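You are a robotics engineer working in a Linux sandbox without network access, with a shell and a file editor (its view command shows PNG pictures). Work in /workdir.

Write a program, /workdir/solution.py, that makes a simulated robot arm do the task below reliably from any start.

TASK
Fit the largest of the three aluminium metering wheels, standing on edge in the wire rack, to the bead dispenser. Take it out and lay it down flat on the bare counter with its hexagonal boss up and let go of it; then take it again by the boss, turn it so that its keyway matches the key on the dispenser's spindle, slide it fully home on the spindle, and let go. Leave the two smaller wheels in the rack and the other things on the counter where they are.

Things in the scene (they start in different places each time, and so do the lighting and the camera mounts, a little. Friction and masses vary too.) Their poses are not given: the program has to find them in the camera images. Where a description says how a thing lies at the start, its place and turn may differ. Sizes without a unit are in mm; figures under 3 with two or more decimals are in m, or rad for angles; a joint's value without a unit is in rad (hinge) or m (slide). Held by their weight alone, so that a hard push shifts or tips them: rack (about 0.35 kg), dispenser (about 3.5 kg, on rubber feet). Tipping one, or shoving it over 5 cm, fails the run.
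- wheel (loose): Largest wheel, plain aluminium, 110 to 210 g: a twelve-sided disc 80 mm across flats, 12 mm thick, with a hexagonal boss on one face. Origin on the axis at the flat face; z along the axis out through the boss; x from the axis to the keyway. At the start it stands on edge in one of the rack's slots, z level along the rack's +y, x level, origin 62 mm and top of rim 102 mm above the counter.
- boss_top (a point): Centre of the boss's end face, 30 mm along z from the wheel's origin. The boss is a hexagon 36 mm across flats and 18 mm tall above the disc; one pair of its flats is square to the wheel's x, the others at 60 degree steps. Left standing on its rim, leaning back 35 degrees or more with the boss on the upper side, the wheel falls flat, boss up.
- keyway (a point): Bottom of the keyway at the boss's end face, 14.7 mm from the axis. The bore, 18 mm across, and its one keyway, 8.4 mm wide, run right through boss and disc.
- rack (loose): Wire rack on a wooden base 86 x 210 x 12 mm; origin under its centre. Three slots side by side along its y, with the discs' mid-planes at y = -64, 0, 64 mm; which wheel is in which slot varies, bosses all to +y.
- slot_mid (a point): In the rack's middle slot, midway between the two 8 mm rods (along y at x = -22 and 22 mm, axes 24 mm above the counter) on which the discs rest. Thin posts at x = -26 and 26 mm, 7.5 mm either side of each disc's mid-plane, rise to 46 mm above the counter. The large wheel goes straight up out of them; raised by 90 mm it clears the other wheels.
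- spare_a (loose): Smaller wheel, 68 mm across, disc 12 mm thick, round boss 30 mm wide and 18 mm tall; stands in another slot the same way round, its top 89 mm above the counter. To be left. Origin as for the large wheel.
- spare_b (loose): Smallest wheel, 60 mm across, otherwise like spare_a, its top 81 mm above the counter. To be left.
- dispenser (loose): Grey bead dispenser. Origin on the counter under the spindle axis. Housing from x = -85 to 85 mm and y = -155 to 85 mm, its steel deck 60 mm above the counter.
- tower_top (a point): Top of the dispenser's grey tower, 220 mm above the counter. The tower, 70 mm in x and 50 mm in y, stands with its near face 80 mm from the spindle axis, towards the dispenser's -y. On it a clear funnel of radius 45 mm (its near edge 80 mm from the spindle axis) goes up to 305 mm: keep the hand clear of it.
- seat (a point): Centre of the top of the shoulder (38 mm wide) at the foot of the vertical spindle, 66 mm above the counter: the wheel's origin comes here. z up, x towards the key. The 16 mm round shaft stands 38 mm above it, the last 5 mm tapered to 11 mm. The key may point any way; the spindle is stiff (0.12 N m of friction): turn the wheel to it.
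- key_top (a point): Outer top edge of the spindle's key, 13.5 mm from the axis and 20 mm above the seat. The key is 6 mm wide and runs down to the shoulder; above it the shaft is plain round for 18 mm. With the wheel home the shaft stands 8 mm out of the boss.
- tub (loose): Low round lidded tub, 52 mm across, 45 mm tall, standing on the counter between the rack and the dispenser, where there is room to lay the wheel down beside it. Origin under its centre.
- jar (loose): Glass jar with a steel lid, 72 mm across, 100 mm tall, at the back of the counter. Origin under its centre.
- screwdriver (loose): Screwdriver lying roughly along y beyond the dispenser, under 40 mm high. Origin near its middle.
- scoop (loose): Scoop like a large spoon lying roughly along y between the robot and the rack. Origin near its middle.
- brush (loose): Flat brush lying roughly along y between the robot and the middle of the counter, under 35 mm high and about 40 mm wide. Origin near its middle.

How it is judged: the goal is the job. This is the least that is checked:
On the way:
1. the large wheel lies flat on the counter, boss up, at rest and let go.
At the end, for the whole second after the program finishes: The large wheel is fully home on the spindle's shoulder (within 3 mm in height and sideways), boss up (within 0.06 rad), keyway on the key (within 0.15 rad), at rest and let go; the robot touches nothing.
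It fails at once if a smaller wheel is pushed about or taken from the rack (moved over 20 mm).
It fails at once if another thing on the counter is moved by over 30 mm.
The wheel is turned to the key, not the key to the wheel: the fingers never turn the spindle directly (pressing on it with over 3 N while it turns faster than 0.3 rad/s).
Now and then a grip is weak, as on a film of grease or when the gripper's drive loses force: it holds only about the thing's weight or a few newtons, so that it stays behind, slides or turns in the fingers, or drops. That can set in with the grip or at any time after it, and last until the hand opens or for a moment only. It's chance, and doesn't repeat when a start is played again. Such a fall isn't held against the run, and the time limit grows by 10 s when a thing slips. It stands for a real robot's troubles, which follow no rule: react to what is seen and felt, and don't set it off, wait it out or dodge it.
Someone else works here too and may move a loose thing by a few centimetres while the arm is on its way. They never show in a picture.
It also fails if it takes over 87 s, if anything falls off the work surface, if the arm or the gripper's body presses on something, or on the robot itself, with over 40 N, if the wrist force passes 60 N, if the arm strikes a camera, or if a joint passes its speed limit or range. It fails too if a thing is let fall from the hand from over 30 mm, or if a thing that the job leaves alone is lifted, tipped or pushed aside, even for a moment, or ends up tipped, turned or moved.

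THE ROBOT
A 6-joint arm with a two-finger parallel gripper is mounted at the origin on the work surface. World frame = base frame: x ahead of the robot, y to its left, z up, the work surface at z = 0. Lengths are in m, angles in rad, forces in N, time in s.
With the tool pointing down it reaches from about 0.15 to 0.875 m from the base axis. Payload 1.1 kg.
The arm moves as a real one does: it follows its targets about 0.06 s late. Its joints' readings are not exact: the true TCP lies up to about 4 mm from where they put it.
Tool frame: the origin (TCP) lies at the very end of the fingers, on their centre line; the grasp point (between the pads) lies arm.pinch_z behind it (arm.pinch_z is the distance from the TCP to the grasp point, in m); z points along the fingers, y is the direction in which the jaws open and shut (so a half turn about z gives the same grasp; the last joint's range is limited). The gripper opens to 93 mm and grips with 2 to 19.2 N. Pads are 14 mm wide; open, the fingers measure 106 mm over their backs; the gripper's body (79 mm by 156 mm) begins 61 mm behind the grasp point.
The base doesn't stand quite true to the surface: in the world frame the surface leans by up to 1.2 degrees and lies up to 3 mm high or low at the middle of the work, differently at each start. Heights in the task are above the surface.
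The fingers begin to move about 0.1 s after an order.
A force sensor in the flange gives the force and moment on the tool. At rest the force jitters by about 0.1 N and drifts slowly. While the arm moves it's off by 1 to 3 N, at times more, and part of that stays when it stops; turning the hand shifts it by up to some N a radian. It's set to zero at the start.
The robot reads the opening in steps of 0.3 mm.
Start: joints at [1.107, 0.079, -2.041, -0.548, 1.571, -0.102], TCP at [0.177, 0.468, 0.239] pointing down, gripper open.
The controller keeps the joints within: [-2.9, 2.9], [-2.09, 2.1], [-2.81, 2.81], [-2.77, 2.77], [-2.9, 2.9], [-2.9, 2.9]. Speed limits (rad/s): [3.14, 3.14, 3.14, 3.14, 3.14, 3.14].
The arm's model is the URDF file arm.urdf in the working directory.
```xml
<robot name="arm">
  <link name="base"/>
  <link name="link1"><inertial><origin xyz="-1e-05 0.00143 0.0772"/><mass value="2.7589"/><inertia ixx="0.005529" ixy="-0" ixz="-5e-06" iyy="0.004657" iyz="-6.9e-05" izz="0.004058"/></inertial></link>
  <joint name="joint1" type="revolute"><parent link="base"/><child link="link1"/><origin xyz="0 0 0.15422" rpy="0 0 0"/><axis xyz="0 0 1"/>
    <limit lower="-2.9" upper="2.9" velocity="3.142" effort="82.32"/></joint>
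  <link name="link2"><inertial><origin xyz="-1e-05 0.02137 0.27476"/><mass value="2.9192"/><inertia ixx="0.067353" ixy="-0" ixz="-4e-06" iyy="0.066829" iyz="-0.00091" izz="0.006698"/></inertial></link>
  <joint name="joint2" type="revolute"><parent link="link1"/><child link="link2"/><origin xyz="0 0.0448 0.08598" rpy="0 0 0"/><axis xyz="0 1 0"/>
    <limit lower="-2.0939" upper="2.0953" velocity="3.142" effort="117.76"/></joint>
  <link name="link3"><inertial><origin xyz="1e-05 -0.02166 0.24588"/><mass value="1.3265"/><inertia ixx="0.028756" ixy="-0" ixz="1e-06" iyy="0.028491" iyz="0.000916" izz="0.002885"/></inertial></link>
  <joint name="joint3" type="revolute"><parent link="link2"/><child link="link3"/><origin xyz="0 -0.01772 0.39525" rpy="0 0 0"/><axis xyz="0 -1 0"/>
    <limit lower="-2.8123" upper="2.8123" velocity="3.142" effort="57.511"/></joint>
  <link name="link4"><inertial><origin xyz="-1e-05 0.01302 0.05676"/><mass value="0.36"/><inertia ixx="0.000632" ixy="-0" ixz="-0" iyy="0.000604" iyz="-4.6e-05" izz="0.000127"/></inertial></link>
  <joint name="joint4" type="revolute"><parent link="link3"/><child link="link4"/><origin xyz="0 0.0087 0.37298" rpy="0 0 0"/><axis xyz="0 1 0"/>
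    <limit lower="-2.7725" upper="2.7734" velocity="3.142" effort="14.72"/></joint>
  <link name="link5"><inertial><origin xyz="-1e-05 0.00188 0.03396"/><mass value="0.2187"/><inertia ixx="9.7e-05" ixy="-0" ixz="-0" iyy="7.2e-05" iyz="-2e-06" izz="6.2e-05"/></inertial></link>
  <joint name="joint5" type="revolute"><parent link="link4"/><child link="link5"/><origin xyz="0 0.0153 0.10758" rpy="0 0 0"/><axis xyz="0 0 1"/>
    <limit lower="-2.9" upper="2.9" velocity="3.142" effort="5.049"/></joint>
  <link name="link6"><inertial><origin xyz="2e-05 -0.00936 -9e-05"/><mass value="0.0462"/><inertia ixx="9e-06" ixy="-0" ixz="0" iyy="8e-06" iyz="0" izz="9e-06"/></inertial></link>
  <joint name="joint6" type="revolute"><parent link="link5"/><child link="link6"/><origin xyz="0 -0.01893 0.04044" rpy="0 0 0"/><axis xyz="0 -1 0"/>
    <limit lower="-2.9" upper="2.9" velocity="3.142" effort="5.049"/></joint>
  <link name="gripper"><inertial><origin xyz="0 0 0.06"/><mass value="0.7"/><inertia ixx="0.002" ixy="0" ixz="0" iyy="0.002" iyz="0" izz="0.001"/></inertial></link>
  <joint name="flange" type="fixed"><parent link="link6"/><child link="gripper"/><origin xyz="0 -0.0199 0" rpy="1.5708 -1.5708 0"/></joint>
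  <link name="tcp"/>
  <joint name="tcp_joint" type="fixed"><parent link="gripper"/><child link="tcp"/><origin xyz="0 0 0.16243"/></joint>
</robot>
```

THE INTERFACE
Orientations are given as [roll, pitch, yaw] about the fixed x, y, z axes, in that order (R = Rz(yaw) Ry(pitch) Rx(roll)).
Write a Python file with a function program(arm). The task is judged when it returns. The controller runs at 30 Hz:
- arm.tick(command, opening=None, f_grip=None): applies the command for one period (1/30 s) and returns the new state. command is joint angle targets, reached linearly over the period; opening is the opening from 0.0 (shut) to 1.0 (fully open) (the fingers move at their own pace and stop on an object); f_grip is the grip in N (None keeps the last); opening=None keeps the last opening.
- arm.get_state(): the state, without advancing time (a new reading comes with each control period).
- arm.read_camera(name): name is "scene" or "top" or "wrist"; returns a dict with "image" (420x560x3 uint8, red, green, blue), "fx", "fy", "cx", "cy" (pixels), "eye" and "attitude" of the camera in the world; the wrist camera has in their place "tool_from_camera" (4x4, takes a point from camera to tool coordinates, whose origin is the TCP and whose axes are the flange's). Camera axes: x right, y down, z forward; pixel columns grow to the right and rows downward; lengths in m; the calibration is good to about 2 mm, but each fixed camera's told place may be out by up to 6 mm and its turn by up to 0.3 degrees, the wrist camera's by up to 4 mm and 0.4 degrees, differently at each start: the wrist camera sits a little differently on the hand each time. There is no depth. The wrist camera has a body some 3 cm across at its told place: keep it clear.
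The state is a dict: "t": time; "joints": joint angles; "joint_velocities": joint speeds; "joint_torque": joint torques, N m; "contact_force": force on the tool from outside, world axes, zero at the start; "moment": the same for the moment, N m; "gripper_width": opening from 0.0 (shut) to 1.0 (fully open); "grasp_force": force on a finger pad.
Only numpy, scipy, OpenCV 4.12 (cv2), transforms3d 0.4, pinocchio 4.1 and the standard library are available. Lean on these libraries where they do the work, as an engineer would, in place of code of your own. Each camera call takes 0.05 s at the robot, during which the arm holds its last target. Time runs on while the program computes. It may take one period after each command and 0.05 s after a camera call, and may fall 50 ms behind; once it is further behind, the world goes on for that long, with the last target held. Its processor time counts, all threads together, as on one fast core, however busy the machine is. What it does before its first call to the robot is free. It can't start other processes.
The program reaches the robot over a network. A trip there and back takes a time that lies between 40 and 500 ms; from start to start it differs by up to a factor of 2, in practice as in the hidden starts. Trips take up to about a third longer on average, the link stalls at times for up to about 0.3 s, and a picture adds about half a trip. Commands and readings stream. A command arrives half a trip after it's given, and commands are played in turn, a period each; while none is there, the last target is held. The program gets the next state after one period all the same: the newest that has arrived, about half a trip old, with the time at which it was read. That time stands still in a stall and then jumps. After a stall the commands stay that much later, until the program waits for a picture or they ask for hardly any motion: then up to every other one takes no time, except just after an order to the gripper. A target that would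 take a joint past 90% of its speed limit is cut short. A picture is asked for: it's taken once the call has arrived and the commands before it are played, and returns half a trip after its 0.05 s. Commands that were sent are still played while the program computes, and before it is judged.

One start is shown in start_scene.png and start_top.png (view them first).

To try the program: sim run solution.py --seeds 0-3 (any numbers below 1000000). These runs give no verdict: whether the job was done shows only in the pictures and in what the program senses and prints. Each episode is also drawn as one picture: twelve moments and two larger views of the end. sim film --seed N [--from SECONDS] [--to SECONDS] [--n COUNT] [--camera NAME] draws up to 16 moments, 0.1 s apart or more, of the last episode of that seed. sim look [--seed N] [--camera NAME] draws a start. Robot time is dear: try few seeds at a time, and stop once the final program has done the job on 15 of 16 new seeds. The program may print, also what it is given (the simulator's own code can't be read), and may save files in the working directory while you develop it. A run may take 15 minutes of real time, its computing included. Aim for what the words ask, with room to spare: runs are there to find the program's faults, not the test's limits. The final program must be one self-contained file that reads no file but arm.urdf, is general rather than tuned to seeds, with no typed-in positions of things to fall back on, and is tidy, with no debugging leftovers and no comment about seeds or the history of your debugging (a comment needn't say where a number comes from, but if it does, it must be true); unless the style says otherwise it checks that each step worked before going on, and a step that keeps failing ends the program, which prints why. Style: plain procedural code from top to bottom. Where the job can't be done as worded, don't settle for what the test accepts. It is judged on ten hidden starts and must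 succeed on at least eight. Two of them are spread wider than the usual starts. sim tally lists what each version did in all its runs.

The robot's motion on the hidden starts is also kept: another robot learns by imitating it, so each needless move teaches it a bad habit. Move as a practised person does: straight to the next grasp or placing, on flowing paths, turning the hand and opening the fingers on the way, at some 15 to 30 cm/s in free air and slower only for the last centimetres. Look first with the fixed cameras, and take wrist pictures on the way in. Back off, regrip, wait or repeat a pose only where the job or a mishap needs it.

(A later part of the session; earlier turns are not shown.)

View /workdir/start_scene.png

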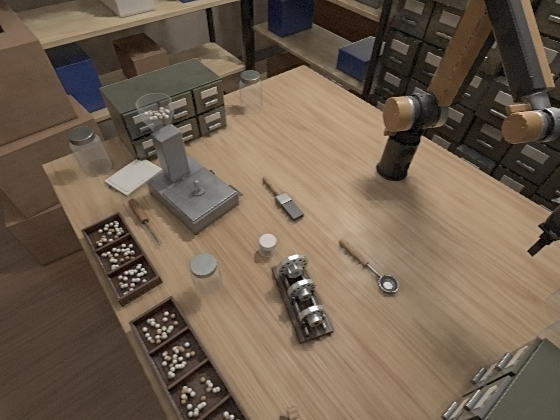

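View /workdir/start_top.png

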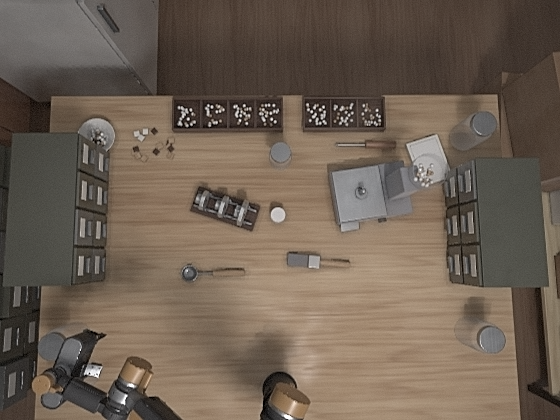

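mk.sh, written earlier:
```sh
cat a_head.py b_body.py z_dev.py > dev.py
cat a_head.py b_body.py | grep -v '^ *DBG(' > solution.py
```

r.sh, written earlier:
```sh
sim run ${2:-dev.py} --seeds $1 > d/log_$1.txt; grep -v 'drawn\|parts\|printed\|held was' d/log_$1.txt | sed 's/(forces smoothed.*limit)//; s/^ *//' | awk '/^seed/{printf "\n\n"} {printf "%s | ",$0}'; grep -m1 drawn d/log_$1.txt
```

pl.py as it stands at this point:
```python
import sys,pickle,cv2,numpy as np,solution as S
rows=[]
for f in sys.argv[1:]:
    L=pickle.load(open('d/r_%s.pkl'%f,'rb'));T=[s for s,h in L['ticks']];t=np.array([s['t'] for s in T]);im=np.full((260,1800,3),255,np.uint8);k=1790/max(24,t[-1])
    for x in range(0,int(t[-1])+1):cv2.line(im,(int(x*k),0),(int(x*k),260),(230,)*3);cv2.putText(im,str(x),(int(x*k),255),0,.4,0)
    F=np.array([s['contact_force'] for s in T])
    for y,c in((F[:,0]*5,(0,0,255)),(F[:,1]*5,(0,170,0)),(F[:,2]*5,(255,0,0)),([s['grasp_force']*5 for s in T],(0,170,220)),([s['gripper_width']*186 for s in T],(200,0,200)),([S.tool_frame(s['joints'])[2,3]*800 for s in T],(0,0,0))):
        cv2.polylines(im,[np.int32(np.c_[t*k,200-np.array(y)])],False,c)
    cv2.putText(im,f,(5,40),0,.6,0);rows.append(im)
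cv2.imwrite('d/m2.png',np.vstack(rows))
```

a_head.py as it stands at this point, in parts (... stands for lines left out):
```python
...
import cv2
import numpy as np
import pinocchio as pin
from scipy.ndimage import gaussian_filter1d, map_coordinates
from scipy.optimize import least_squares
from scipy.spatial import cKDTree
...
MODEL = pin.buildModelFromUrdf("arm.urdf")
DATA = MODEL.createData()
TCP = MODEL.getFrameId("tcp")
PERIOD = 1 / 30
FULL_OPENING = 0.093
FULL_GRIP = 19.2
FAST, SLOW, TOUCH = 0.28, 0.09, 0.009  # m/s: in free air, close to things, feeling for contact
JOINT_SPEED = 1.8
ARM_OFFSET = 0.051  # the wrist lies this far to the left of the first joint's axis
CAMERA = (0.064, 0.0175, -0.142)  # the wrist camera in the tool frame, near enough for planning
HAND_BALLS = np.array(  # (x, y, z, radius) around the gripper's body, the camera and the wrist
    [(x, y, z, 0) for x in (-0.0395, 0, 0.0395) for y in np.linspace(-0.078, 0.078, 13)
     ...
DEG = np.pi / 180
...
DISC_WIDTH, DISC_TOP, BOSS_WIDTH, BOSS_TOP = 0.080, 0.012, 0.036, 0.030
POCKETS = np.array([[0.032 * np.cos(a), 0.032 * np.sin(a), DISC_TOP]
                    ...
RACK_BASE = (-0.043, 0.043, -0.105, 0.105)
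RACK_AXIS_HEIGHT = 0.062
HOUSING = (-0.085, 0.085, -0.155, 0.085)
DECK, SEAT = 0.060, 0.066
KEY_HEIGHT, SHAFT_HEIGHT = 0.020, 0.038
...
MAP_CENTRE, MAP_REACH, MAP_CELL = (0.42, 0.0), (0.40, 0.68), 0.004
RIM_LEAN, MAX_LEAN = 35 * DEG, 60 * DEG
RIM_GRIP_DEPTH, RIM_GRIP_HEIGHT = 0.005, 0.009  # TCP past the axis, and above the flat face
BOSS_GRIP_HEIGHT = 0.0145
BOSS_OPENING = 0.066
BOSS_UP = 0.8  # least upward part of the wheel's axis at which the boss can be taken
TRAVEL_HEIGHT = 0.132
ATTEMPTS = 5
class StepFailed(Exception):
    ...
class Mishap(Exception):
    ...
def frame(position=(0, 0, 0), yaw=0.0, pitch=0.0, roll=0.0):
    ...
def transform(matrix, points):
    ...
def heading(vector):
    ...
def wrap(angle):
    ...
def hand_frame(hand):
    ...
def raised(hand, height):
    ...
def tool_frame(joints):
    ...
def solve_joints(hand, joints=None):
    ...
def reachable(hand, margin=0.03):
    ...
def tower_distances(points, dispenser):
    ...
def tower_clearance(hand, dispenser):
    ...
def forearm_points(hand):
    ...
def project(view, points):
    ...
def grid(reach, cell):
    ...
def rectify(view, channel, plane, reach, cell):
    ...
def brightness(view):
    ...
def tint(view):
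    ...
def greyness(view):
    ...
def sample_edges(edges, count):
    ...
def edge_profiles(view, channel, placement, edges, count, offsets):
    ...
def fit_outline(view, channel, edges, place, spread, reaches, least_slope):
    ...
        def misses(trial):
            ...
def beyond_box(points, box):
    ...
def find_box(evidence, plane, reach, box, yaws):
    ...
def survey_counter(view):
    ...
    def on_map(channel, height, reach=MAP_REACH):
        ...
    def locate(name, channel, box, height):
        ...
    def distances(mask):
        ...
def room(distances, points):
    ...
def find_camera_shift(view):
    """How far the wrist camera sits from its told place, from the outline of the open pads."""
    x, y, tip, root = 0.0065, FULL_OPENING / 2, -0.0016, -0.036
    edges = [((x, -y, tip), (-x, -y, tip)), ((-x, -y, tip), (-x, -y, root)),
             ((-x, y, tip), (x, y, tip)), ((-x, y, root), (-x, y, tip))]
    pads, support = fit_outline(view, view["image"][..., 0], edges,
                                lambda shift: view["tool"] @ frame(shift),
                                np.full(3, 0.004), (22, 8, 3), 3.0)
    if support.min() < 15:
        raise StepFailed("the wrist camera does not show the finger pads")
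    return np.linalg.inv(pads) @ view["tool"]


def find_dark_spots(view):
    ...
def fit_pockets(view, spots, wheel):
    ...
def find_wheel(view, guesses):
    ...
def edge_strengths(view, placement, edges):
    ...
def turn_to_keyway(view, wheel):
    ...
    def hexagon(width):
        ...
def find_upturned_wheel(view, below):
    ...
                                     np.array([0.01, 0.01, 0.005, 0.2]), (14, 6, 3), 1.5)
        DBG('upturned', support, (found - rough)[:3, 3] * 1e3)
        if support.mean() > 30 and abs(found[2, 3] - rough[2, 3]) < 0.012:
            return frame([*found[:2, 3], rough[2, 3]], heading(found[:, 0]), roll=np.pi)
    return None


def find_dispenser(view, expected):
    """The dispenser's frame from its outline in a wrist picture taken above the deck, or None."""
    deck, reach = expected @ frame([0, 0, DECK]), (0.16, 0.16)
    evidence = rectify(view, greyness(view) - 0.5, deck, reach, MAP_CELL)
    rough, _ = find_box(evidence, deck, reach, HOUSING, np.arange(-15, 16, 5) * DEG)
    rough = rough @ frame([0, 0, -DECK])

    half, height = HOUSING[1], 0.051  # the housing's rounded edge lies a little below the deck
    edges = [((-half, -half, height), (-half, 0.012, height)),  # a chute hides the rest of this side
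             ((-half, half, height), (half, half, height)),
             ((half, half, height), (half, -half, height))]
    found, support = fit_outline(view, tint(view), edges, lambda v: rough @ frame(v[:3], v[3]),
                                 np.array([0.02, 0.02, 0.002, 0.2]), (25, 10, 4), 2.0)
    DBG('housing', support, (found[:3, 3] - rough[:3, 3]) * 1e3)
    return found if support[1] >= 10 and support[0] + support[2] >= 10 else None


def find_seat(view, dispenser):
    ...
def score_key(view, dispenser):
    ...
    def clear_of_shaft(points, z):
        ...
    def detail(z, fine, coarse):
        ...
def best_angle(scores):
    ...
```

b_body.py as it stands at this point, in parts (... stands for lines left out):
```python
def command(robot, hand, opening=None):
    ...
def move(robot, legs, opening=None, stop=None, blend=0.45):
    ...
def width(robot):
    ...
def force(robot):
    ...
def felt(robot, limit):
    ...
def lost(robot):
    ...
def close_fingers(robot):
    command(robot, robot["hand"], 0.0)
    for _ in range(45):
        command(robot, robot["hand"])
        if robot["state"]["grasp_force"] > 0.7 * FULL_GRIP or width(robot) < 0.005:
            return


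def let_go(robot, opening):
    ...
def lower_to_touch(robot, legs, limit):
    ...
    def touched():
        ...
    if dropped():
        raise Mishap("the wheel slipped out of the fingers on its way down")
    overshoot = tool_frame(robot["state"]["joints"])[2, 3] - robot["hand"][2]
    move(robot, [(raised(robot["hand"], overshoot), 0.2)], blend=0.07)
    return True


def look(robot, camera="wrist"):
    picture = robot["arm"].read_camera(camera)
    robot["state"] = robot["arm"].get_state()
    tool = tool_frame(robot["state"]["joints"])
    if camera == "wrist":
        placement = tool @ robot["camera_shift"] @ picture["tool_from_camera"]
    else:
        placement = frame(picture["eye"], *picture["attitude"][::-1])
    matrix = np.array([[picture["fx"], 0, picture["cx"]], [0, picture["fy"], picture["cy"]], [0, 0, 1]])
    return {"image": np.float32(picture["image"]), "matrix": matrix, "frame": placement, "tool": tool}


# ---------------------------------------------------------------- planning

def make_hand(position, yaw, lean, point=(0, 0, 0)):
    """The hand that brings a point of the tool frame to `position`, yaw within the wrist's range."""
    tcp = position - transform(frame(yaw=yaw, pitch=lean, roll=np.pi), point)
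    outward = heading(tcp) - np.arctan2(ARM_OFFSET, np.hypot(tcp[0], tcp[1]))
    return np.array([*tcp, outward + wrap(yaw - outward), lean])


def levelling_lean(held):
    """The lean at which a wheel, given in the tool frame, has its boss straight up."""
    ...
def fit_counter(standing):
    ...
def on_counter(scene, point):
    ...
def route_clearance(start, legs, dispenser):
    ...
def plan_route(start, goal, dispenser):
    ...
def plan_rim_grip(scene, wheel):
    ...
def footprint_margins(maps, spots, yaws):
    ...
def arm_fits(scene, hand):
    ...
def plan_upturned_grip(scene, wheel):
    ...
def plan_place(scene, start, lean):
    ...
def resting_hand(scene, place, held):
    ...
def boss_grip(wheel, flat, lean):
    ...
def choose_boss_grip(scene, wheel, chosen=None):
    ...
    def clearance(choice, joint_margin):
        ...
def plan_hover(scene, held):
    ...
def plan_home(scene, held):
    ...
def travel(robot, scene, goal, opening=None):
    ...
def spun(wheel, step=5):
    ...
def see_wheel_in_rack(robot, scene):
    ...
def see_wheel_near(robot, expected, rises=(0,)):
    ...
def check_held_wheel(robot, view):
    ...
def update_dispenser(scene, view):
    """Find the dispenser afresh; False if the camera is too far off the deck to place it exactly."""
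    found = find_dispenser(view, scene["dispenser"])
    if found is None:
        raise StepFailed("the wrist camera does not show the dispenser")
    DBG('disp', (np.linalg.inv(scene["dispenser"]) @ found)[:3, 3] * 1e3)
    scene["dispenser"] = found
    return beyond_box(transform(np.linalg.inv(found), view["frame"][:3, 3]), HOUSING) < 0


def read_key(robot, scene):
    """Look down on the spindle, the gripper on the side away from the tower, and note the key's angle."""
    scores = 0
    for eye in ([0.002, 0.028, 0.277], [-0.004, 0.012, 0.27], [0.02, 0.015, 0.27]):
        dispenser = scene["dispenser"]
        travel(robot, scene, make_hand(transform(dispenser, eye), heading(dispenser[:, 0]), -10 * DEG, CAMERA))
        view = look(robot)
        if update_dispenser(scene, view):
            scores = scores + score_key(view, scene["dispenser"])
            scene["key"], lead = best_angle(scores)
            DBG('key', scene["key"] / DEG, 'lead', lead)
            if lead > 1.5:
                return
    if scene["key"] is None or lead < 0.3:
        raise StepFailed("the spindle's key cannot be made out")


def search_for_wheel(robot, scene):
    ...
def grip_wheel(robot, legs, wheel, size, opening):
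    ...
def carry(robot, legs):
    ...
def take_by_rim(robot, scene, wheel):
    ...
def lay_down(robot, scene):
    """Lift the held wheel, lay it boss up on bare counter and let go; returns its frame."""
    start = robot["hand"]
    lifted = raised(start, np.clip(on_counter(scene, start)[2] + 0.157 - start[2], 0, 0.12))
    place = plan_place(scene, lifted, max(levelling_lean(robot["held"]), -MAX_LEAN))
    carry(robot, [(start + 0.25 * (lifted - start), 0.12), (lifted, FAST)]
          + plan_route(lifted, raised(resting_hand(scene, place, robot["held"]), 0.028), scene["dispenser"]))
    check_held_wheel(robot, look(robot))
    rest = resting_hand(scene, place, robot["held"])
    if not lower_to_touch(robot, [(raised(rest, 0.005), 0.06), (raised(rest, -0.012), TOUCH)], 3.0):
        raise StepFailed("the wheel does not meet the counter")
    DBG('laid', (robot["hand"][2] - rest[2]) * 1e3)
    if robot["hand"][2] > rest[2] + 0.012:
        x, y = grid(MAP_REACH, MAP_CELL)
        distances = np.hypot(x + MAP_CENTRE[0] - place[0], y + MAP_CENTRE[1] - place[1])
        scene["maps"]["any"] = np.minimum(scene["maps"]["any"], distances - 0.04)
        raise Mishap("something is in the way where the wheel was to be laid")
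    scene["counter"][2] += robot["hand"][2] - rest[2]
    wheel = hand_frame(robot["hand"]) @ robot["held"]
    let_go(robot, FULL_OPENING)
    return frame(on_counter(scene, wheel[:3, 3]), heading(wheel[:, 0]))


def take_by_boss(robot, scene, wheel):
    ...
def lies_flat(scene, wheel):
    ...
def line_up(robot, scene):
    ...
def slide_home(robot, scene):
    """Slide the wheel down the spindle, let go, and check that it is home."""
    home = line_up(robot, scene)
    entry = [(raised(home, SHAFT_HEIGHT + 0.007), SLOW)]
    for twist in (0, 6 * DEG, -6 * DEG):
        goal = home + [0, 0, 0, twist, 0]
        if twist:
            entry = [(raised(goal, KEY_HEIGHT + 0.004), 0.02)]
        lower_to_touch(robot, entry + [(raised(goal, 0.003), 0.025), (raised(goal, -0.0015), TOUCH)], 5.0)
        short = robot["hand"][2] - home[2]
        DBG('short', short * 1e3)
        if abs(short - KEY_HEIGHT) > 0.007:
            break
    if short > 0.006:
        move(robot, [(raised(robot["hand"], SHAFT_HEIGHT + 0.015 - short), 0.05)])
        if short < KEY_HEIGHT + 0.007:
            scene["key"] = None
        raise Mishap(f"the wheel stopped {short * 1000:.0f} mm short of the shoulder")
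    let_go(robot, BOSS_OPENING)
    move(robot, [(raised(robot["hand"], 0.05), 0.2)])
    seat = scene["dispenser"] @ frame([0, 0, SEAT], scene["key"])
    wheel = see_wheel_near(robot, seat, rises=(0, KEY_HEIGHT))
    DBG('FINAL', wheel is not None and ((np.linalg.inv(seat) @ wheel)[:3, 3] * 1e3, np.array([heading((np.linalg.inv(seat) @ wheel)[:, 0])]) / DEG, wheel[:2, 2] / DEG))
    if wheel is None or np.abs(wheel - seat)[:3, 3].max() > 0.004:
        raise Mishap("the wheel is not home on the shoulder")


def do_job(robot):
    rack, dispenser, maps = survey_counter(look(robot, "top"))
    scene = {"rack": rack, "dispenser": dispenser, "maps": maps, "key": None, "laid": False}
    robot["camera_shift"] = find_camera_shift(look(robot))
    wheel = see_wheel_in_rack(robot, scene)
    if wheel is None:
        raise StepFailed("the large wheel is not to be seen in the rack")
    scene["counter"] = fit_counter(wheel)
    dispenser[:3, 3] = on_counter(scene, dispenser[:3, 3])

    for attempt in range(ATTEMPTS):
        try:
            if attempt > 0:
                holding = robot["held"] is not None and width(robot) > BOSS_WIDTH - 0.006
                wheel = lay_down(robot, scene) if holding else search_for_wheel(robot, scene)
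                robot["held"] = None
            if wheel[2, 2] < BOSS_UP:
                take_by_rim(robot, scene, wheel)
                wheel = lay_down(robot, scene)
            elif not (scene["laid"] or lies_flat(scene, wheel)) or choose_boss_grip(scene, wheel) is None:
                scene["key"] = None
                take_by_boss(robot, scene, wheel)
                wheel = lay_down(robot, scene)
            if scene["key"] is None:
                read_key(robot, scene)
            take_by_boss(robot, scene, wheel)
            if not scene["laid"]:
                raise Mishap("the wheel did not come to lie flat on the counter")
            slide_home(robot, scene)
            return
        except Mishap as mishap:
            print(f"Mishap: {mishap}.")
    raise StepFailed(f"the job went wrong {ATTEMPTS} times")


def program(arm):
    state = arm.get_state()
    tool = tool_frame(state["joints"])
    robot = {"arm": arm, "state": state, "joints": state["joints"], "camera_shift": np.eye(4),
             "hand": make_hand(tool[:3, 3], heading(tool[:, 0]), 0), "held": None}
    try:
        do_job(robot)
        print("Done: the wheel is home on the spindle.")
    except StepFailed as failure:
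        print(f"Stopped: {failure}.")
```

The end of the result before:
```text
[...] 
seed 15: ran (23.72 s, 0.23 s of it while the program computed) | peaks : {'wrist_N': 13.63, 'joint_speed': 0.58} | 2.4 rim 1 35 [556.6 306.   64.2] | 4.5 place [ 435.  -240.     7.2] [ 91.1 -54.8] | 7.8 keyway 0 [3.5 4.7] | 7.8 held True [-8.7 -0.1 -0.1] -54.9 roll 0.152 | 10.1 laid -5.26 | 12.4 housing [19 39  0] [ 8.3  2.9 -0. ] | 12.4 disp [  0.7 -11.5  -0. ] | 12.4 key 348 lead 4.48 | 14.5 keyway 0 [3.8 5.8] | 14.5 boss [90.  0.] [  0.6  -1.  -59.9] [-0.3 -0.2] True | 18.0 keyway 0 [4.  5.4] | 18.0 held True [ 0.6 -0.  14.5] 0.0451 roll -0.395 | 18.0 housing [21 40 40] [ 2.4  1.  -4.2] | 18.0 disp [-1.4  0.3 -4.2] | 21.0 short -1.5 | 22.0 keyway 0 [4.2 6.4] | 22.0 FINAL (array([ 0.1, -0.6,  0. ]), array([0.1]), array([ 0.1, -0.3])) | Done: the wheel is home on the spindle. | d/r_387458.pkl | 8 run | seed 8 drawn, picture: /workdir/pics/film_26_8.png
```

```bash
cd /workdir; cat > g.py <<'E'
import sys,pickle,cv2,numpy as np
ims=[]
for a in sys.argv[1:]:
    f,i=a.split(':');v=pickle.load(open('d/r_%s.pkl'%f,'rb'))['views'][int(i)];ims.append(cv2.putText(v['image'][...,::-1].copy(),a+v['who'],(5,15),0,.5,(0,255,255)))
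while len(ims)%3: ims.append(ims[0]*0)
cv2.imwrite('d/m.png',np.vstack([np.hstack(ims[i:i+3]) for i in range(0,len(ims),3)]))
E
python3 g.py 381491:1 387287:4 387287:6 425692:3 412643:6 425692:2; python3 pl.py 425692 439370 387458
```

View /workdir/d/m.png

View /workdir/d/m2.png

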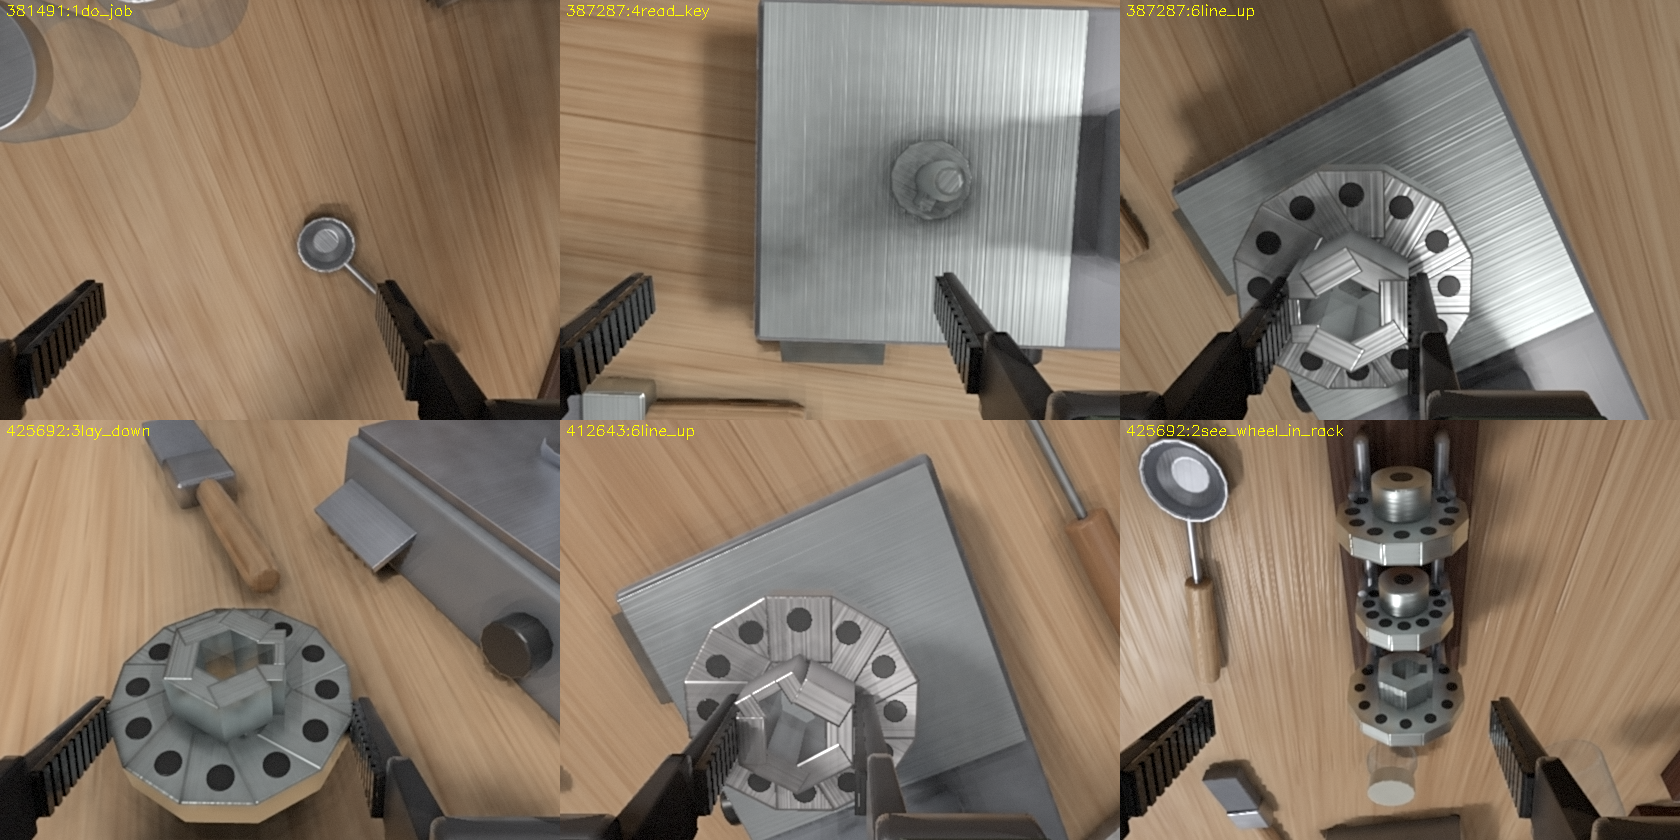

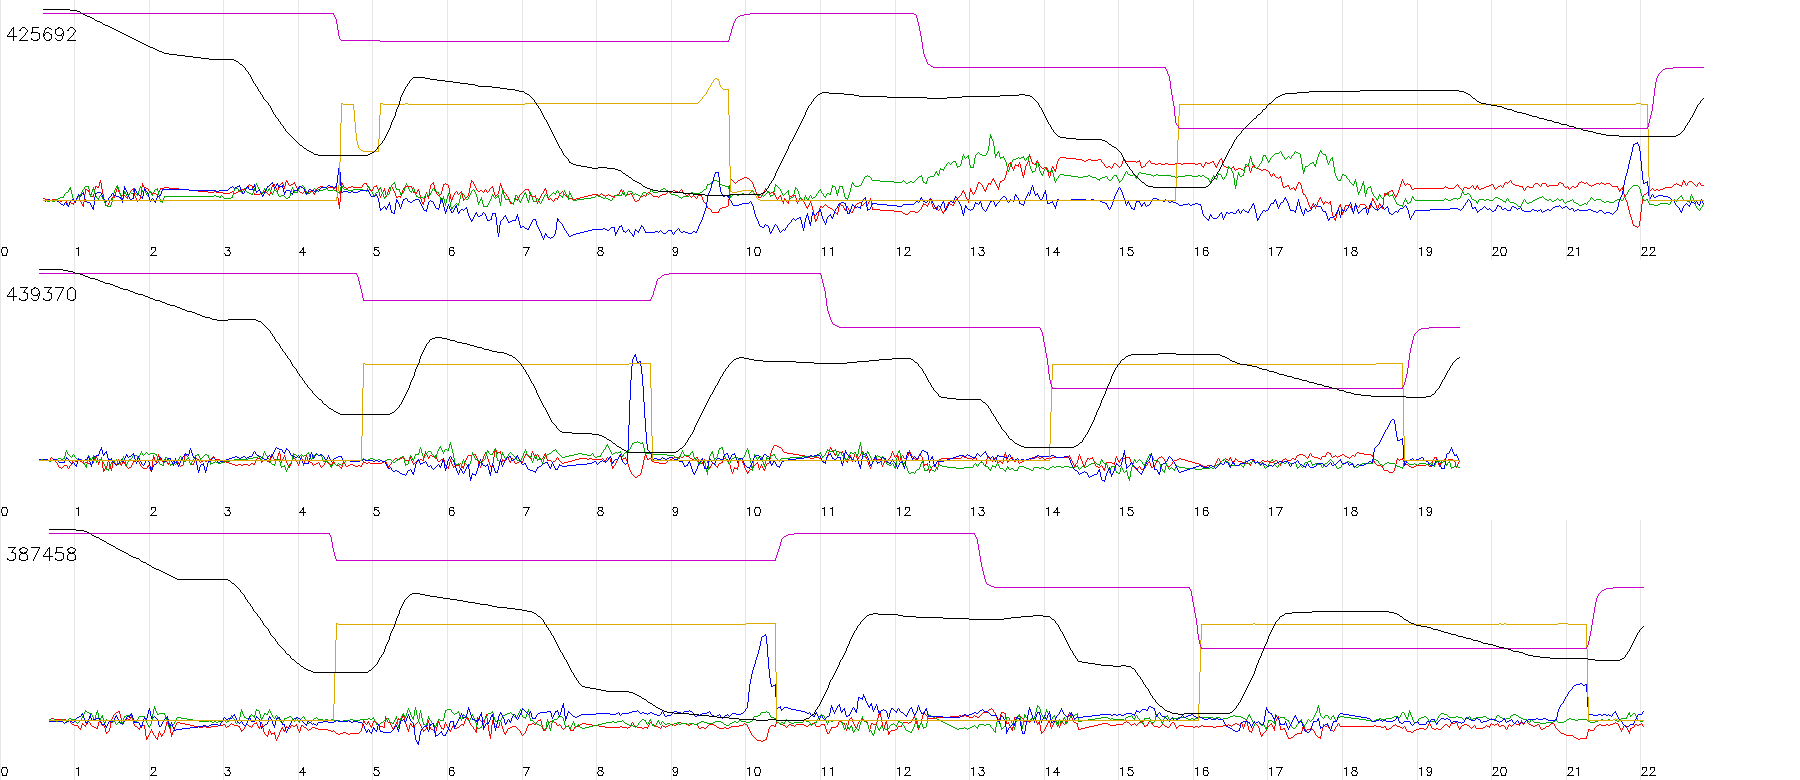

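```bash
cd /workdir; python3 - <<'E'
def sub(s,a,b):
    assert a in s,a
    return s.replace(a,b)
s=open('a_head.py').read()
s=sub(s,'from the outline of the open pads."""','from the open pads\' outline; or None."""')
s=sub(s,'''    pads, support = fit_outline(view, view["image"][..., 0], edges,''','''    red = view["image"][..., 0]
    pads, support = fit_outline(view, np.minimum(red, 0.85 * np.median(red)), edges,''')
s=sub(s,'''    if support.min() < 15:
        raise StepFailed("the wrist camera does not show the finger pads")
    return np.linalg.inv(pads) @ view["tool"]
''','''    DBG('pads', support)
    return np.linalg.inv(pads) @ view["tool"] if support.sum() >= 110 else None
''')
s=sub(s,'def find_dispenser(view, expected):','def find_dispenser(view, expected, held):')
s=sub(s,'''  # a chute hides the rest of this side
''','''  # a chute breaks this side in two
             ((-half, 0.074, height), (-half, 0.081, height)),
''')
s=sub(s,'''    found, support = fit_outline(view, tint(view), edges, lambda''','''    channel = tint(view)
    if held is not None:
        rim = [(0.044 * np.cos(a), 0.044 * np.sin(a), z) for a in np.arange(12) * 30 * DEG for z in (0, DISC_TOP)]
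        hidden = cv2.convexHull(np.int32(project(view, transform(view["tool"] @ held, rim))))
        cv2.fillConvexPoly(channel, hidden, np.nan)
    found, support = fit_outline(view, channel, edges, lambda''')
s=sub(s,"support[1] >= 10 and support[0] + support[2] >= 10","support[2] >= 10 and support[0] + support[3] >= 10")
open('a_head.py','w').write(s)
s=open('b_body.py').read()
s=sub(s,'find_dispenser(view, scene["dispenser"])','find_dispenser(view, scene["dispenser"], robot["held"])')
a=s.index("def look(");b=s.index("# ---------------------------------------------------------------- planning")
s=s[:a]+'''def look(robot, camera="wrist"):
    """Take a picture. The first wrist picture that shows the open pads calibrates that camera."""
    picture = robot["arm"].read_camera(camera)
    robot["state"] = robot["arm"].get_state()
    view = {"image": np.float32(picture["image"]), "tool": tool_frame(robot["state"]["joints"]),
            "matrix": np.array([[picture["fx"], 0, picture["cx"]], [0, picture["fy"], picture["cy"]], [0, 0, 1]])}
    if camera != "wrist":
        view["frame"] = frame(picture["eye"], *picture["attitude"][::-1])
        return view
    view["frame"] = view["tool"] @ picture["tool_from_camera"]
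    if robot["camera_shift"] is None and width(robot) > FULL_OPENING - 0.0005:
        robot["camera_shift"] = find_camera_shift(view)
    if robot["camera_shift"] is not None:
        view["frame"] = view["tool"] @ robot["camera_shift"] @ picture["tool_from_camera"]
    return view


'''+s[b:]
s=sub(s,'    robot["camera_shift"] = find_camera_shift(look(robot))\n','    look(robot)  # calibrates the wrist camera\n')
s=sub(s,'"camera_shift": np.eye(4)','"camera_shift": None')
s=sub(s,'> 0.7 * FULL_GRIP','> 4')
s=sub(s,'(raised(goal, -0.0015), TOUCH)], 5.0)','(raised(goal, -0.01), TOUCH)], 4.0)')
s=sub(s,'if short > 0.006:','if short > 0.008:')
s=sub(s,'raised(rest, 0.005)','raised(rest, 0.007)')
s=sub(s,'rest[2] + 0.012','rest[2] + 0.014').replace('raised(rest, -0.012)','raised(rest, -0.018)')
s=sub(s,'''    if wheel is None or np.abs(wheel - seat)[:3, 3].max() > 0.004:''','''    if (wheel is None or np.linalg.norm((wheel - seat)[:2, 3]) > 0.006
            or wheel[2, 3] > seat[2, 3] + max(short, 0) + 0.003):''')
open('b_body.py','w').write(s)
E
sh mk.sh; cat > t4.py <<'E'
import pickle,glob,os
exec(open('a_head.py').read()+open('b_body.py').read())
np.set_printoptions(precision=1,suppress=True,linewidth=200)
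M=[];DBG=lambda *a:M.append(a)
for f in sorted(glob.glob('d/r_*'),key=os.path.getmtime):
    V=pickle.load(open(f,'rb'))['views']
    for v in V: v['image']=np.float32(v['image'])
    sh=find_camera_shift(V[1]);print(f,M[-1][1],sh is not None and sh[:3,3]*1e3,end=' ')
    d=survey_counter(V[0])[1]
    k=[v for v in V if v['who']=='read_key'];i=[j for j,v in enumerate(V) if v['who'] in('line_up','fit_on_spindle')]
    if i:
        d1=find_dispenser(k[0],d,None);v=V[i[0]];r={'held':frame([0,0,.0145],roll=np.pi),'state':{'gripper_width':.4}};check_held_wheel(r,v)
        d2=find_dispenser(v,d1,r['held']);sup=M[-1][1];w=find_wheel(V[i[0]+1],spun(d2@frame([0,0,SEAT])))
        print(sup,'wheel-d1',((w-d1)[:3,3]-[0,0,SEAT])*1e3,'wheel-d2',((w-d2)[:3,3]-[0,0,SEAT])*1e3,end='')
    print()
E
python3 t4.py
```

```text
d/r_402658.pkl [40 40 40 33] [ 2.7 -0.8  1.7] 
d/r_406284.pkl [40 40 38 40] [2.  3.  1.3] [ 9 40 40 40] wheel-d1 [-0.2 -0.4 -2. ] wheel-d2 [ 0.4 -0.5  0.1]
d/r_391542.pkl [40 39 38 40] [ 3.1 -0.3 -0.2] [28 40 40 40] wheel-d1 [ 0.8  1.  -3.4] wheel-d2 [ 0.5  0.3 -0.3]
d/r_395140.pkl [40 40 39 38] [-2.4 -0.5 -1.5] [ 2 40 40 40] wheel-d1 [-1.   0.1 -3.6] wheel-d2 [ 0.6  0.  -0.8]
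d/r_383259.pkl [40 40 40 38] [0.3 0.3 2.1] [31 40 39 30] wheel-d1 [ 0.7 -1.2  0.1] wheel-d2 [-1.1  0.1 -1.2]
d/r_401129.pkl [37 40  6 26] False [ 5 40 40 40] wheel-d1 [ 1.1 -0.6  1.8] wheel-d2 [ 0.1 -0.2 -0.8]
d/r_369463.pkl [40 40 40 40] [0.8 1.5 1.1] [ 1 40 40 40] wheel-d1 [ 1.  -1.3  0.2] wheel-d2 [ 0.5 -0.6 -0.9]
d/r_440312.pkl [40 40 40 39] [ 0.6 -0.9  3.6] [12 40 40 40] wheel-d1 [-0.  -0.6 -0.2] wheel-d2 [-0.5  0.1 -1.3]
d/r_381491.pkl [37 38  9 27] [-0.5 -4.   6.1] 
d/r_439370.pkl [40 40 37 39] [ 2.7  2.8 -1.1] [ 0 15 38 40] wheel-d1 [ 0.1 -1.2  0.3] wheel-d2 [  3.2   0.9 -11.9]
d/r_412643.pkl [40 40 39 37] [ 0.4 -1.3  1.5] [ 5 40 40 40] wheel-d1 [0.5 0.  0.7] wheel-d2 [-0.1  0.2 -0.3]
d/r_425692.pkl [40 38 38 40] [1.1 1.7 1.1] [25 40 40 40] wheel-d1 [ 1.2  0.2 -1.2] wheel-d2 [ 0.4 -0.3  0.4]
d/r_434209.pkl [40 39 39 40] [ 0.5 -1.7  2.1] [ 8 40 40 40] wheel-d1 [ 1.2  0.1 -0.1] wheel-d2 [ 0.6 -0.1 -0.6]
d/r_403881.pkl [40 40 39 40] [ 2.  -0.6  1.2] [32 39 40 39] wheel-d1 [ 0.7 -0.8  1.2] wheel-d2 [-0.1 -0.2  0.9]
d/r_387458.pkl [40 40 39 40] [-0.3  3.9  2.9] [ 6 40 40 40] wheel-d1 [-1.  -0.6 -4.1] wheel-d2 [ 0.2 -0.4 -0.4]
d/r_387287.pkl [40 40 39 39] [-1.   0.6  3.2] [ 0 40 40 40] wheel-d1 [-0.4  0.1  0.6] wheel-d2 [-0.9  0.4  0.3]
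```

```bash
cd /workdir; python3 - <<'E'
def sub(s,a,b):
    assert a in s,a
    return s.replace(a,b)
s=open('a_head.py').read()
a=s.index('    red = view["image"][..., 0]\n    pads');b=s.index("    DBG('pads'")
s=s[:a]+'''    red = view["image"][..., 0]
    shifts = np.mgrid[-6:7, -6:7, -6:7:2].reshape(3, -1).T * 0.001
    points = sample_edges(edges, 10)[0]
    gap_side, pad_side = [
        map_coordinates(np.sqrt(red), project(view, transform(view["tool"], side + shifts[:, None])).T[::-1], order=1)
        for side in (points * [1, 0.975, 1], points * [1, 1.025, 1])]
    rough = view["tool"] @ frame(shifts[np.minimum(gap_side - pad_side, 3).sum(axis=0).argmax()])
    pads, support = fit_outline(view, red, edges, lambda shift: rough @ frame(shift),
                                np.full(3, 0.004), (6, 3), 2.0)
'''+s[b:]
s=sub(s,"support.sum() >= 110","support.sum() >= 110 and support.min() >= 15")
s=sub(s,'''  # a chute breaks this side in two
             ((-half, 0.074, height), (-half, 0.081, height)),
''','''  # a chute juts out of the rest of this side
''')
s=sub(s,'''    channel = tint(view)
''','''    past_chute = ((-half, 0.074, height), (-half, 0.081, height))
    channel = tint(view)
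''')
a=s.index('    found, support = fit_outline(view, channel');b=s.index("    DBG('housing'")
s=s[:a]+'''    rough, _ = fit_outline(view, channel, edges, lambda v: rough @ frame([v[0], v[1], 0], v[2]),
                           np.array([0.02, 0.02, 0.2]), (25, 10), 2.0)
    found, support = fit_outline(view, channel, edges + [past_chute], lambda v: rough @ frame(v[:3], v[3]),
                                 np.array([0.02, 0.02, 0.002, 0.2]), (11, 6, 3), 2.0)
'''+s[b:]
s=sub(s,"support[2] >= 10 and support[0] + support[3] >= 10","support[1] >= 10 and support[0] + support[2] >= 10")
open('a_head.py','w').write(s)
s=open('b_body.py').read()
s=sub(s,"-10 * DEG, CAMERA","-13 * DEG, CAMERA")
open('b_body.py','w').write(s)
E
sh mk.sh;python3 t4.py; python3 g.py 401129:1 439370:6
```

View /workdir/d/m.png

```text
d/r_402658.pkl [40 40 40 33] [ 2.9 -0.8  1.5] 
d/r_406284.pkl [40 40 40 40] [2.2 3.  0.9] [ 9 40 40 40] wheel-d1 [ 0.4 -0.9 -0.1] wheel-d2 [ 0.4 -0.5  0.1]
d/r_391542.pkl [40 40 39 40] [ 3.3 -0.2 -0.5] [28 40 39 40] wheel-d1 [ 0.8  1.  -3.4] wheel-d2 [ 0.5  0.3 -0.2]
d/r_395140.pkl [40 40 40 38] [-2.3 -0.5 -1.8] [ 2 40 40 40] wheel-d1 [-1.1  0.1 -3.6] wheel-d2 [ 0.6  0.  -0.8]
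d/r_383259.pkl [40 40 40 40] [0.5 0.4 1.8] [31 39 30 40] wheel-d1 [ 0.7 -1.2  0.2] wheel-d2 [-1.1  0.1 -1.2]
d/r_401129.pkl [40 40 40 40] [-0.   0.4 -3. ] [ 5 40 40 40] wheel-d1 [ 0.8 -0.5  1.2] wheel-d2 [ 0.1 -0.2 -0.9]
d/r_369463.pkl [40 40 40 40] [1.  1.6 0.8] [ 1 40 40 40] wheel-d1 [ 1.  -1.4  0.4] wheel-d2 [ 0.5 -0.6 -0.9]
d/r_440312.pkl [40 40 40 40] [ 0.8 -0.9  3.2] [18 40 40 40] wheel-d1 [ 0.  -0.6 -0.3] wheel-d2 [-0.5  0.1 -1.2]
d/r_381491.pkl [39 39  7 31] False 
d/r_439370.pkl [40 40 40 40] [ 2.9  2.8 -1.5] [ 9 40 40 40] wheel-d1 [ 0.2 -1.2  0.4] wheel-d2 [ 0.4 -0.3 -0.3]
d/r_412643.pkl [40 40 40 36] [ 0.5 -1.3  1.3] [ 5 40 40 40] wheel-d1 [0.5 0.  0.7] wheel-d2 [-0.1  0.2 -0.3]
d/r_425692.pkl [40 40 40 40] [1.3 1.7 0.8] [26 40 40 40] wheel-d1 [ 1.   0.2 -1.2] wheel-d2 [ 0.4 -0.3  0.4]
d/r_434209.pkl [40 40 40 40] [ 0.7 -1.7  1.8] [ 8 40 40 40] wheel-d1 [ 1.2  0.2 -0.1] wheel-d2 [ 0.6 -0.1 -0.6]
d/r_403881.pkl [40 40 40 40] [ 2.2 -0.6  0.9] [32 40 39 39] wheel-d1 [ 0.7 -0.7  1.1] wheel-d2 [-0.1 -0.2  0.9]
d/r_387458.pkl [40 40 40 40] [-0.   3.9  2.7] [ 6 40 40 40] wheel-d1 [-1.  -0.6 -4.2] wheel-d2 [ 0.2 -0.5 -0.5]
d/r_387287.pkl [40 40 40 40] [-0.8  0.6  2.8] [ 0 40 40 40] wheel-d1 [-0.4  0.   0.5] wheel-d2 [-0.9  0.4  0.3]
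```

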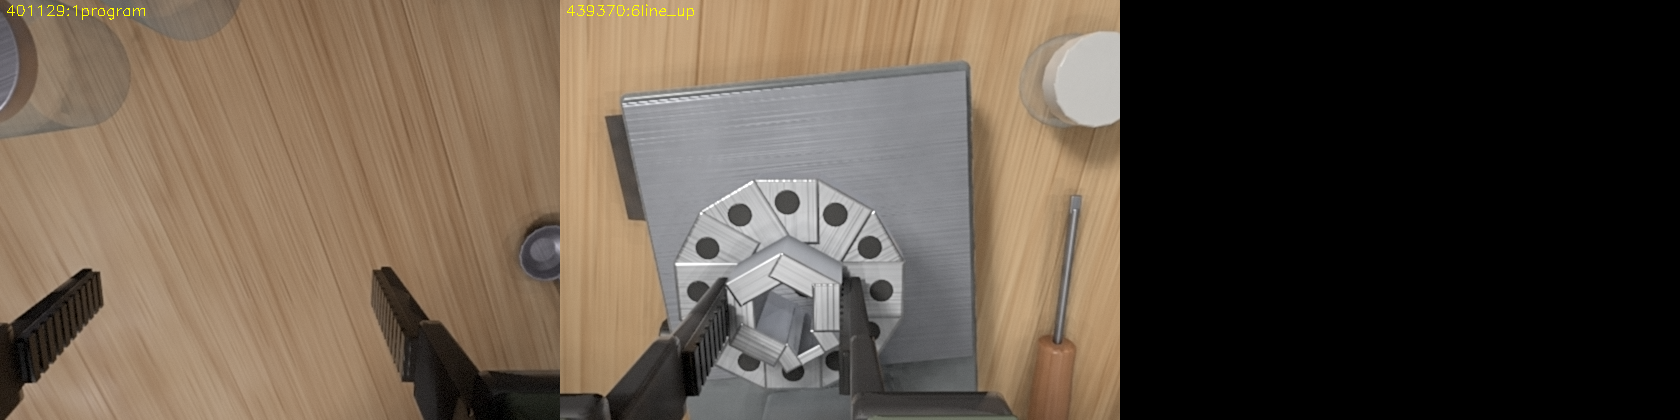

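```bash
cd /workdir; sed -i "s/grep -v 'drawn/grep -v 'keyway 0\\\\|drawn/" r.sh; sh r.sh 11-12; sh r.sh 33-39
```

```text


seed 11: ran (13.47 s, 0.09 s of it while the program computed) | peaks : {'wrist_N': 8.53, 'joint_speed': 0.57} | 0.0 pads [39 39  7 31] | 2.1 pads [40 37 40 34] | 2.1 rim 1 35 [451.6 272.6  55.1] | 4.0 place [ 390.  -285.     9.9] [ 63.8 -55.2] | 7.3 held True [-10.5   0.   -0.5] -55.7 roll 0.0906 | 9.5 laid -3.04 | Traceback (most recent call last): | File "/workdir/dev.py", line 1081, in program | try:_program(arm) | ~~~~~~~~^^^^^ | File "/workdir/dev.py", line 1063, in program | do_job(robot) | ~~~~~~^^^^^^^ | File "/workdir/dev.py", line 1046, in do_job | read_key(robot, scene) | ~~~~~~~~^^^^^^^^^^^^^^ | File "/workdir/dev.py", line 858, in read_key | if update_dispenser(scene, view): | ~~~~~~~~~~~~~~~~^^^^^^^^^^^^^ | File "/workdir/dev.py", line 843, in update_dispenser | found = find_dispenser(view, scene["dispenser"], robot["held"]) | ^^^^^ | NameError: name 'robot' is not defined. Did you mean: 'room'? |  | d/r_381491.pkl | 

seed 12: ran (13.23 s, 0.09 s of it while the program computed) | peaks : {'wrist_N': 14.22, 'joint_speed': 0.57} | 0.0 pads [40 40 40 40] | 2.6 rim 1 35 [530.4 173.9  60.5] | 4.6 place [ 285.  -225.    10.4] [ 51.7 -55.2] | 7.5 held True [-10.    0.1  -0.2] -55.6 roll -0.094 | 9.5 laid -1.08 | Traceback (most recent call last): | File "/workdir/dev.py", line 1081, in program | try:_program(arm) | ~~~~~~~~^^^^^ | File "/workdir/dev.py", line 1063, in program | do_job(robot) | ~~~~~~^^^^^^^ | File "/workdir/dev.py", line 1046, in do_job | read_key(robot, scene) | ~~~~~~~~^^^^^^^^^^^^^^ | File "/workdir/dev.py", line 858, in read_key | if update_dispenser(scene, view): | ~~~~~~~~~~~~~~~~^^^^^^^^^^^^^ | File "/workdir/dev.py", line 843, in update_dispenser | found = find_dispenser(view, scene["dispenser"], robot["held"]) | ^^^^^ | NameError: name 'robot' is not defined. Did you mean: 'room'? |  | d/r_387287.pkl | 2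 run | seed 11 drawn, picture: /workdir/pics/film_28_11.png


seed 33: ran (12.69 s, 0.15 s of it while the program computed) | peaks : {'wrist_N': 19.41, 'joint_speed': 0.58}; upsets: ['dispenser was moved 18 mm at 10.2 s'] | 0.0 pads [40 40 40 40] | 2.3 rim 1 35 [472.4 198.3  60.3] | 4.1 place [ 225.  -195.    13.7] [ 59.1 -55.7] | 7.0 held True [-10.6   0.2   0.9] -56.1 roll 0.0582 | 8.8 laid 0.0681 | Traceback (most recent call last): | File "/workdir/dev.py", line 1081, in program | try:_program(arm) | ~~~~~~~~^^^^^ | File "/workdir/dev.py", line 1063, in program | do_job(robot) | ~~~~~~^^^^^^^ | File "/workdir/dev.py", line 1046, in do_job | read_key(robot, scene) | ~~~~~~~~^^^^^^^^^^^^^^ | File "/workdir/dev.py", line 858, in read_key | if update_dispenser(scene, view): | ~~~~~~~~~~~~~~~~^^^^^^^^^^^^^ | File "/workdir/dev.py", line 843, in update_dispenser | found = find_dispenser(view, scene["dispenser"], robot["held"]) | ^^^^^ | NameError: name 'robot' is not defined. Did you mean: 'room'? |  | d/r_435083.pkl | 

seed 34: ran (13.09 s, 0.14 s of it while the program computed) | peaks : {'wrist_N': 12.82, 'joint_speed': 0.57} | 0.0 pads [40 40 40 40] | 2.1 rim 1 35 [519.2 299.   59.8] | 4.0 place [ 315.  -255.     7.2] [ 61. -55.] | 7.4 held True [-10.2  -0.   -0.3] -55.3 roll 0.217 | 9.3 laid -1.21 | Traceback (most recent call last): | File "/workdir/dev.py", line 1081, in program | try:_program(arm) | ~~~~~~~~^^^^^ | File "/workdir/dev.py", line 1063, in program | do_job(robot) | ~~~~~~^^^^^^^ | File "/workdir/dev.py", line 1046, in do_job | read_key(robot, scene) | ~~~~~~~~^^^^^^^^^^^^^^ | File "/workdir/dev.py", line 858, in read_key | if update_dispenser(scene, view): | ~~~~~~~~~~~~~~~~^^^^^^^^^^^^^ | File "/workdir/dev.py", line 843, in update_dispenser | found = find_dispenser(view, scene["dispenser"], robot["held"]) | ^^^^^ | NameError: name 'robot' is not defined. Did you mean: 'room'? |  | d/r_401549.pkl | 

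seed 35: ran (12.38 s, 0.16 s of it while the program computed) | peaks : {'wrist_N': 7.87, 'joint_speed': 0.58}; upsets: ['dispenser was moved 22 mm at 9.8 s'] | 0.0 pads [40 40 40 31] | 2.8 rim 1 35 [618.9 158.8  63.1] | 4.7 place [465.   90.   10.4] [ 81.  -54.9] | 6.8 held True [-9.9 -0.   0.6] -55 roll 0.06 | 8.6 laid -0.0658 | Traceback (most recent call last): | File "/workdir/dev.py", line 1081, in program | try:_program(arm) | ~~~~~~~~^^^^^ | File "/workdir/dev.py", line 1063, in program | do_job(robot) | ~~~~~~^^^^^^^ | File "/workdir/dev.py", line 1046, in do_job | read_key(robot, scene) | ~~~~~~~~^^^^^^^^^^^^^^ | File "/workdir/dev.py", line 858, in read_key | if update_dispenser(scene, view): | ~~~~~~~~~~~~~~~~^^^^^^^^^^^^^ | File "/workdir/dev.py", line 843, in update_dispenser | found = find_dispenser(view, scene["dispenser"], robot["held"]) | ^^^^^ | NameError: name 'robot' is not defined. Did you mean: 'room'? |  | d/r_415306.pkl | 

seed 36: ran (12.76 s, 0.14 s of it while the program computed) | peaks : {'wrist_N': 14.01, 'joint_speed': 0.58} | 0.0 pads [40 40 40 40] | 2.1 rim 0.186 35 [513.2 346.6  61.6] | 3.9 place [ 270.  -300.    12.6] [ 62.  -55.2] | 7.6 held True [-10.8  -0.    1.3] -55.4 roll -0.19 | 9.3 laid 1.66 | Traceback (most recent call last): | File "/workdir/dev.py", line 1081, in program | try:_program(arm) | ~~~~~~~~^^^^^ | File "/workdir/dev.py", line 1063, in program | do_job(robot) | ~~~~~~^^^^^^^ | File "/workdir/dev.py", line 1046, in do_job | read_key(robot, scene) | ~~~~~~~~^^^^^^^^^^^^^^ | File "/workdir/dev.py", line 858, in read_key | if update_dispenser(scene, view): | ~~~~~~~~~~~~~~~~^^^^^^^^^^^^^ | File "/workdir/dev.py", line 843, in update_dispenser | found = find_dispenser(view, scene["dispenser"], robot["held"]) | ^^^^^ | NameError: name 'robot' is not defined. Did you mean: 'room'? |  | d/r_430334.pkl | 

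seed 37: ran (13.7 s, 0.08 s of it while the program computed) | peaks : {'wrist_N': 25.72, 'joint_speed': 0.58} | 0.0 pads [40 40 40 40] | 2.7 rim 1 35 [627.9 244.   54.5] | 4.9 place [ 240.  -210.     9.4] [ 68.8 -55.7] | 8.3 held True [-7.6  0.2  5.6] -53.4 roll 0.0157 | 9.8 laid 3.04 | Traceback (most recent call last): | File "/workdir/dev.py", line 1081, in program | try:_program(arm) | ~~~~~~~~^^^^^ | File "/workdir/dev.py", line 1063, in program | do_job(robot) | ~~~~~~^^^^^^^ | File "/workdir/dev.py", line 1046, in do_job | read_key(robot, scene) | ~~~~~~~~^^^^^^^^^^^^^^ | File "/workdir/dev.py", line 858, in read_key | if update_dispenser(scene, view): | ~~~~~~~~~~~~~~~~^^^^^^^^^^^^^ | File "/workdir/dev.py", line 843, in update_dispenser | found = find_dispenser(view, scene["dispenser"], robot["held"]) | ^^^^^ | NameError: name 'robot' is not defined. Did you mean: 'room'? |  | d/r_397540.pkl | 

seed 38: ran (12.54 s, 0.08 s of it while the program computed) | peaks : {'wrist_N': 12.85, 'joint_speed': 0.57}; upsets: ['dispenser was moved 34 mm at 5.9 s'] | 0.0 pads [40 40 40 40] | 2.3 rim 1 35 [473.  115.3  58.5] | 4.1 place [ 225. -255.    9.] [ 51.4 -55.7] | 7.0 held True [-10.2   0.1  -0.8] -56.7 roll 0.0339 | 8.7 laid 0.176 | Traceback (most recent call last): | File "/workdir/dev.py", line 1081, in program | try:_program(arm) | ~~~~~~~~^^^^^ | File "/workdir/dev.py", line 1063, in program | do_job(robot) | ~~~~~~^^^^^^^ | File "/workdir/dev.py", line 1046, in do_job | read_key(robot, scene) | ~~~~~~~~^^^^^^^^^^^^^^ | File "/workdir/dev.py", line 858, in read_key | if update_dispenser(scene, view): | ~~~~~~~~~~~~~~~~^^^^^^^^^^^^^ | File "/workdir/dev.py", line 843, in update_dispenser | found = find_dispenser(view, scene["dispenser"], robot["held"]) | ^^^^^ | NameError: name 'robot' is not defined. Did you mean: 'room'? |  | d/r_377964.pkl | 

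seed 39: ran (11.89 s, 0.17 s of it while the program computed) | peaks : {'wrist_N': 11.77, 'joint_speed': 0.59} | 0.0 pads [40 40 39 40] | 1.9 rim 1 35 [484.3 291.   67.1] | 3.8 place [525. 150.  13.] [135.9 -54.8] | 6.1 held True [-8.8 -0.1  1. ] -54.6 roll 0.0894 | 8.0 laid -2.06 | Traceback (most recent call last): | File "/workdir/dev.py", line 1081, in program | try:_program(arm) | ~~~~~~~~^^^^^ | File "/workdir/dev.py", line 1063, in program | do_job(robot) | ~~~~~~^^^^^^^ | File "/workdir/dev.py", line 1046, in do_job | read_key(robot, scene) | ~~~~~~~~^^^^^^^^^^^^^^ | File "/workdir/dev.py", line 858, in read_key | if update_dispenser(scene, view): | ~~~~~~~~~~~~~~~~^^^^^^^^^^^^^ | File "/workdir/dev.py", line 843, in update_dispenser | found = find_dispenser(view, scene["dispenser"], robot["held"]) | ^^^^^ | NameError: name 'robot' is not defined. Did you mean: 'room'? |  | d/r_383173.pkl | 7 run | seed 33 drawn, picture: /workdir/pics/film_35_33.png
```

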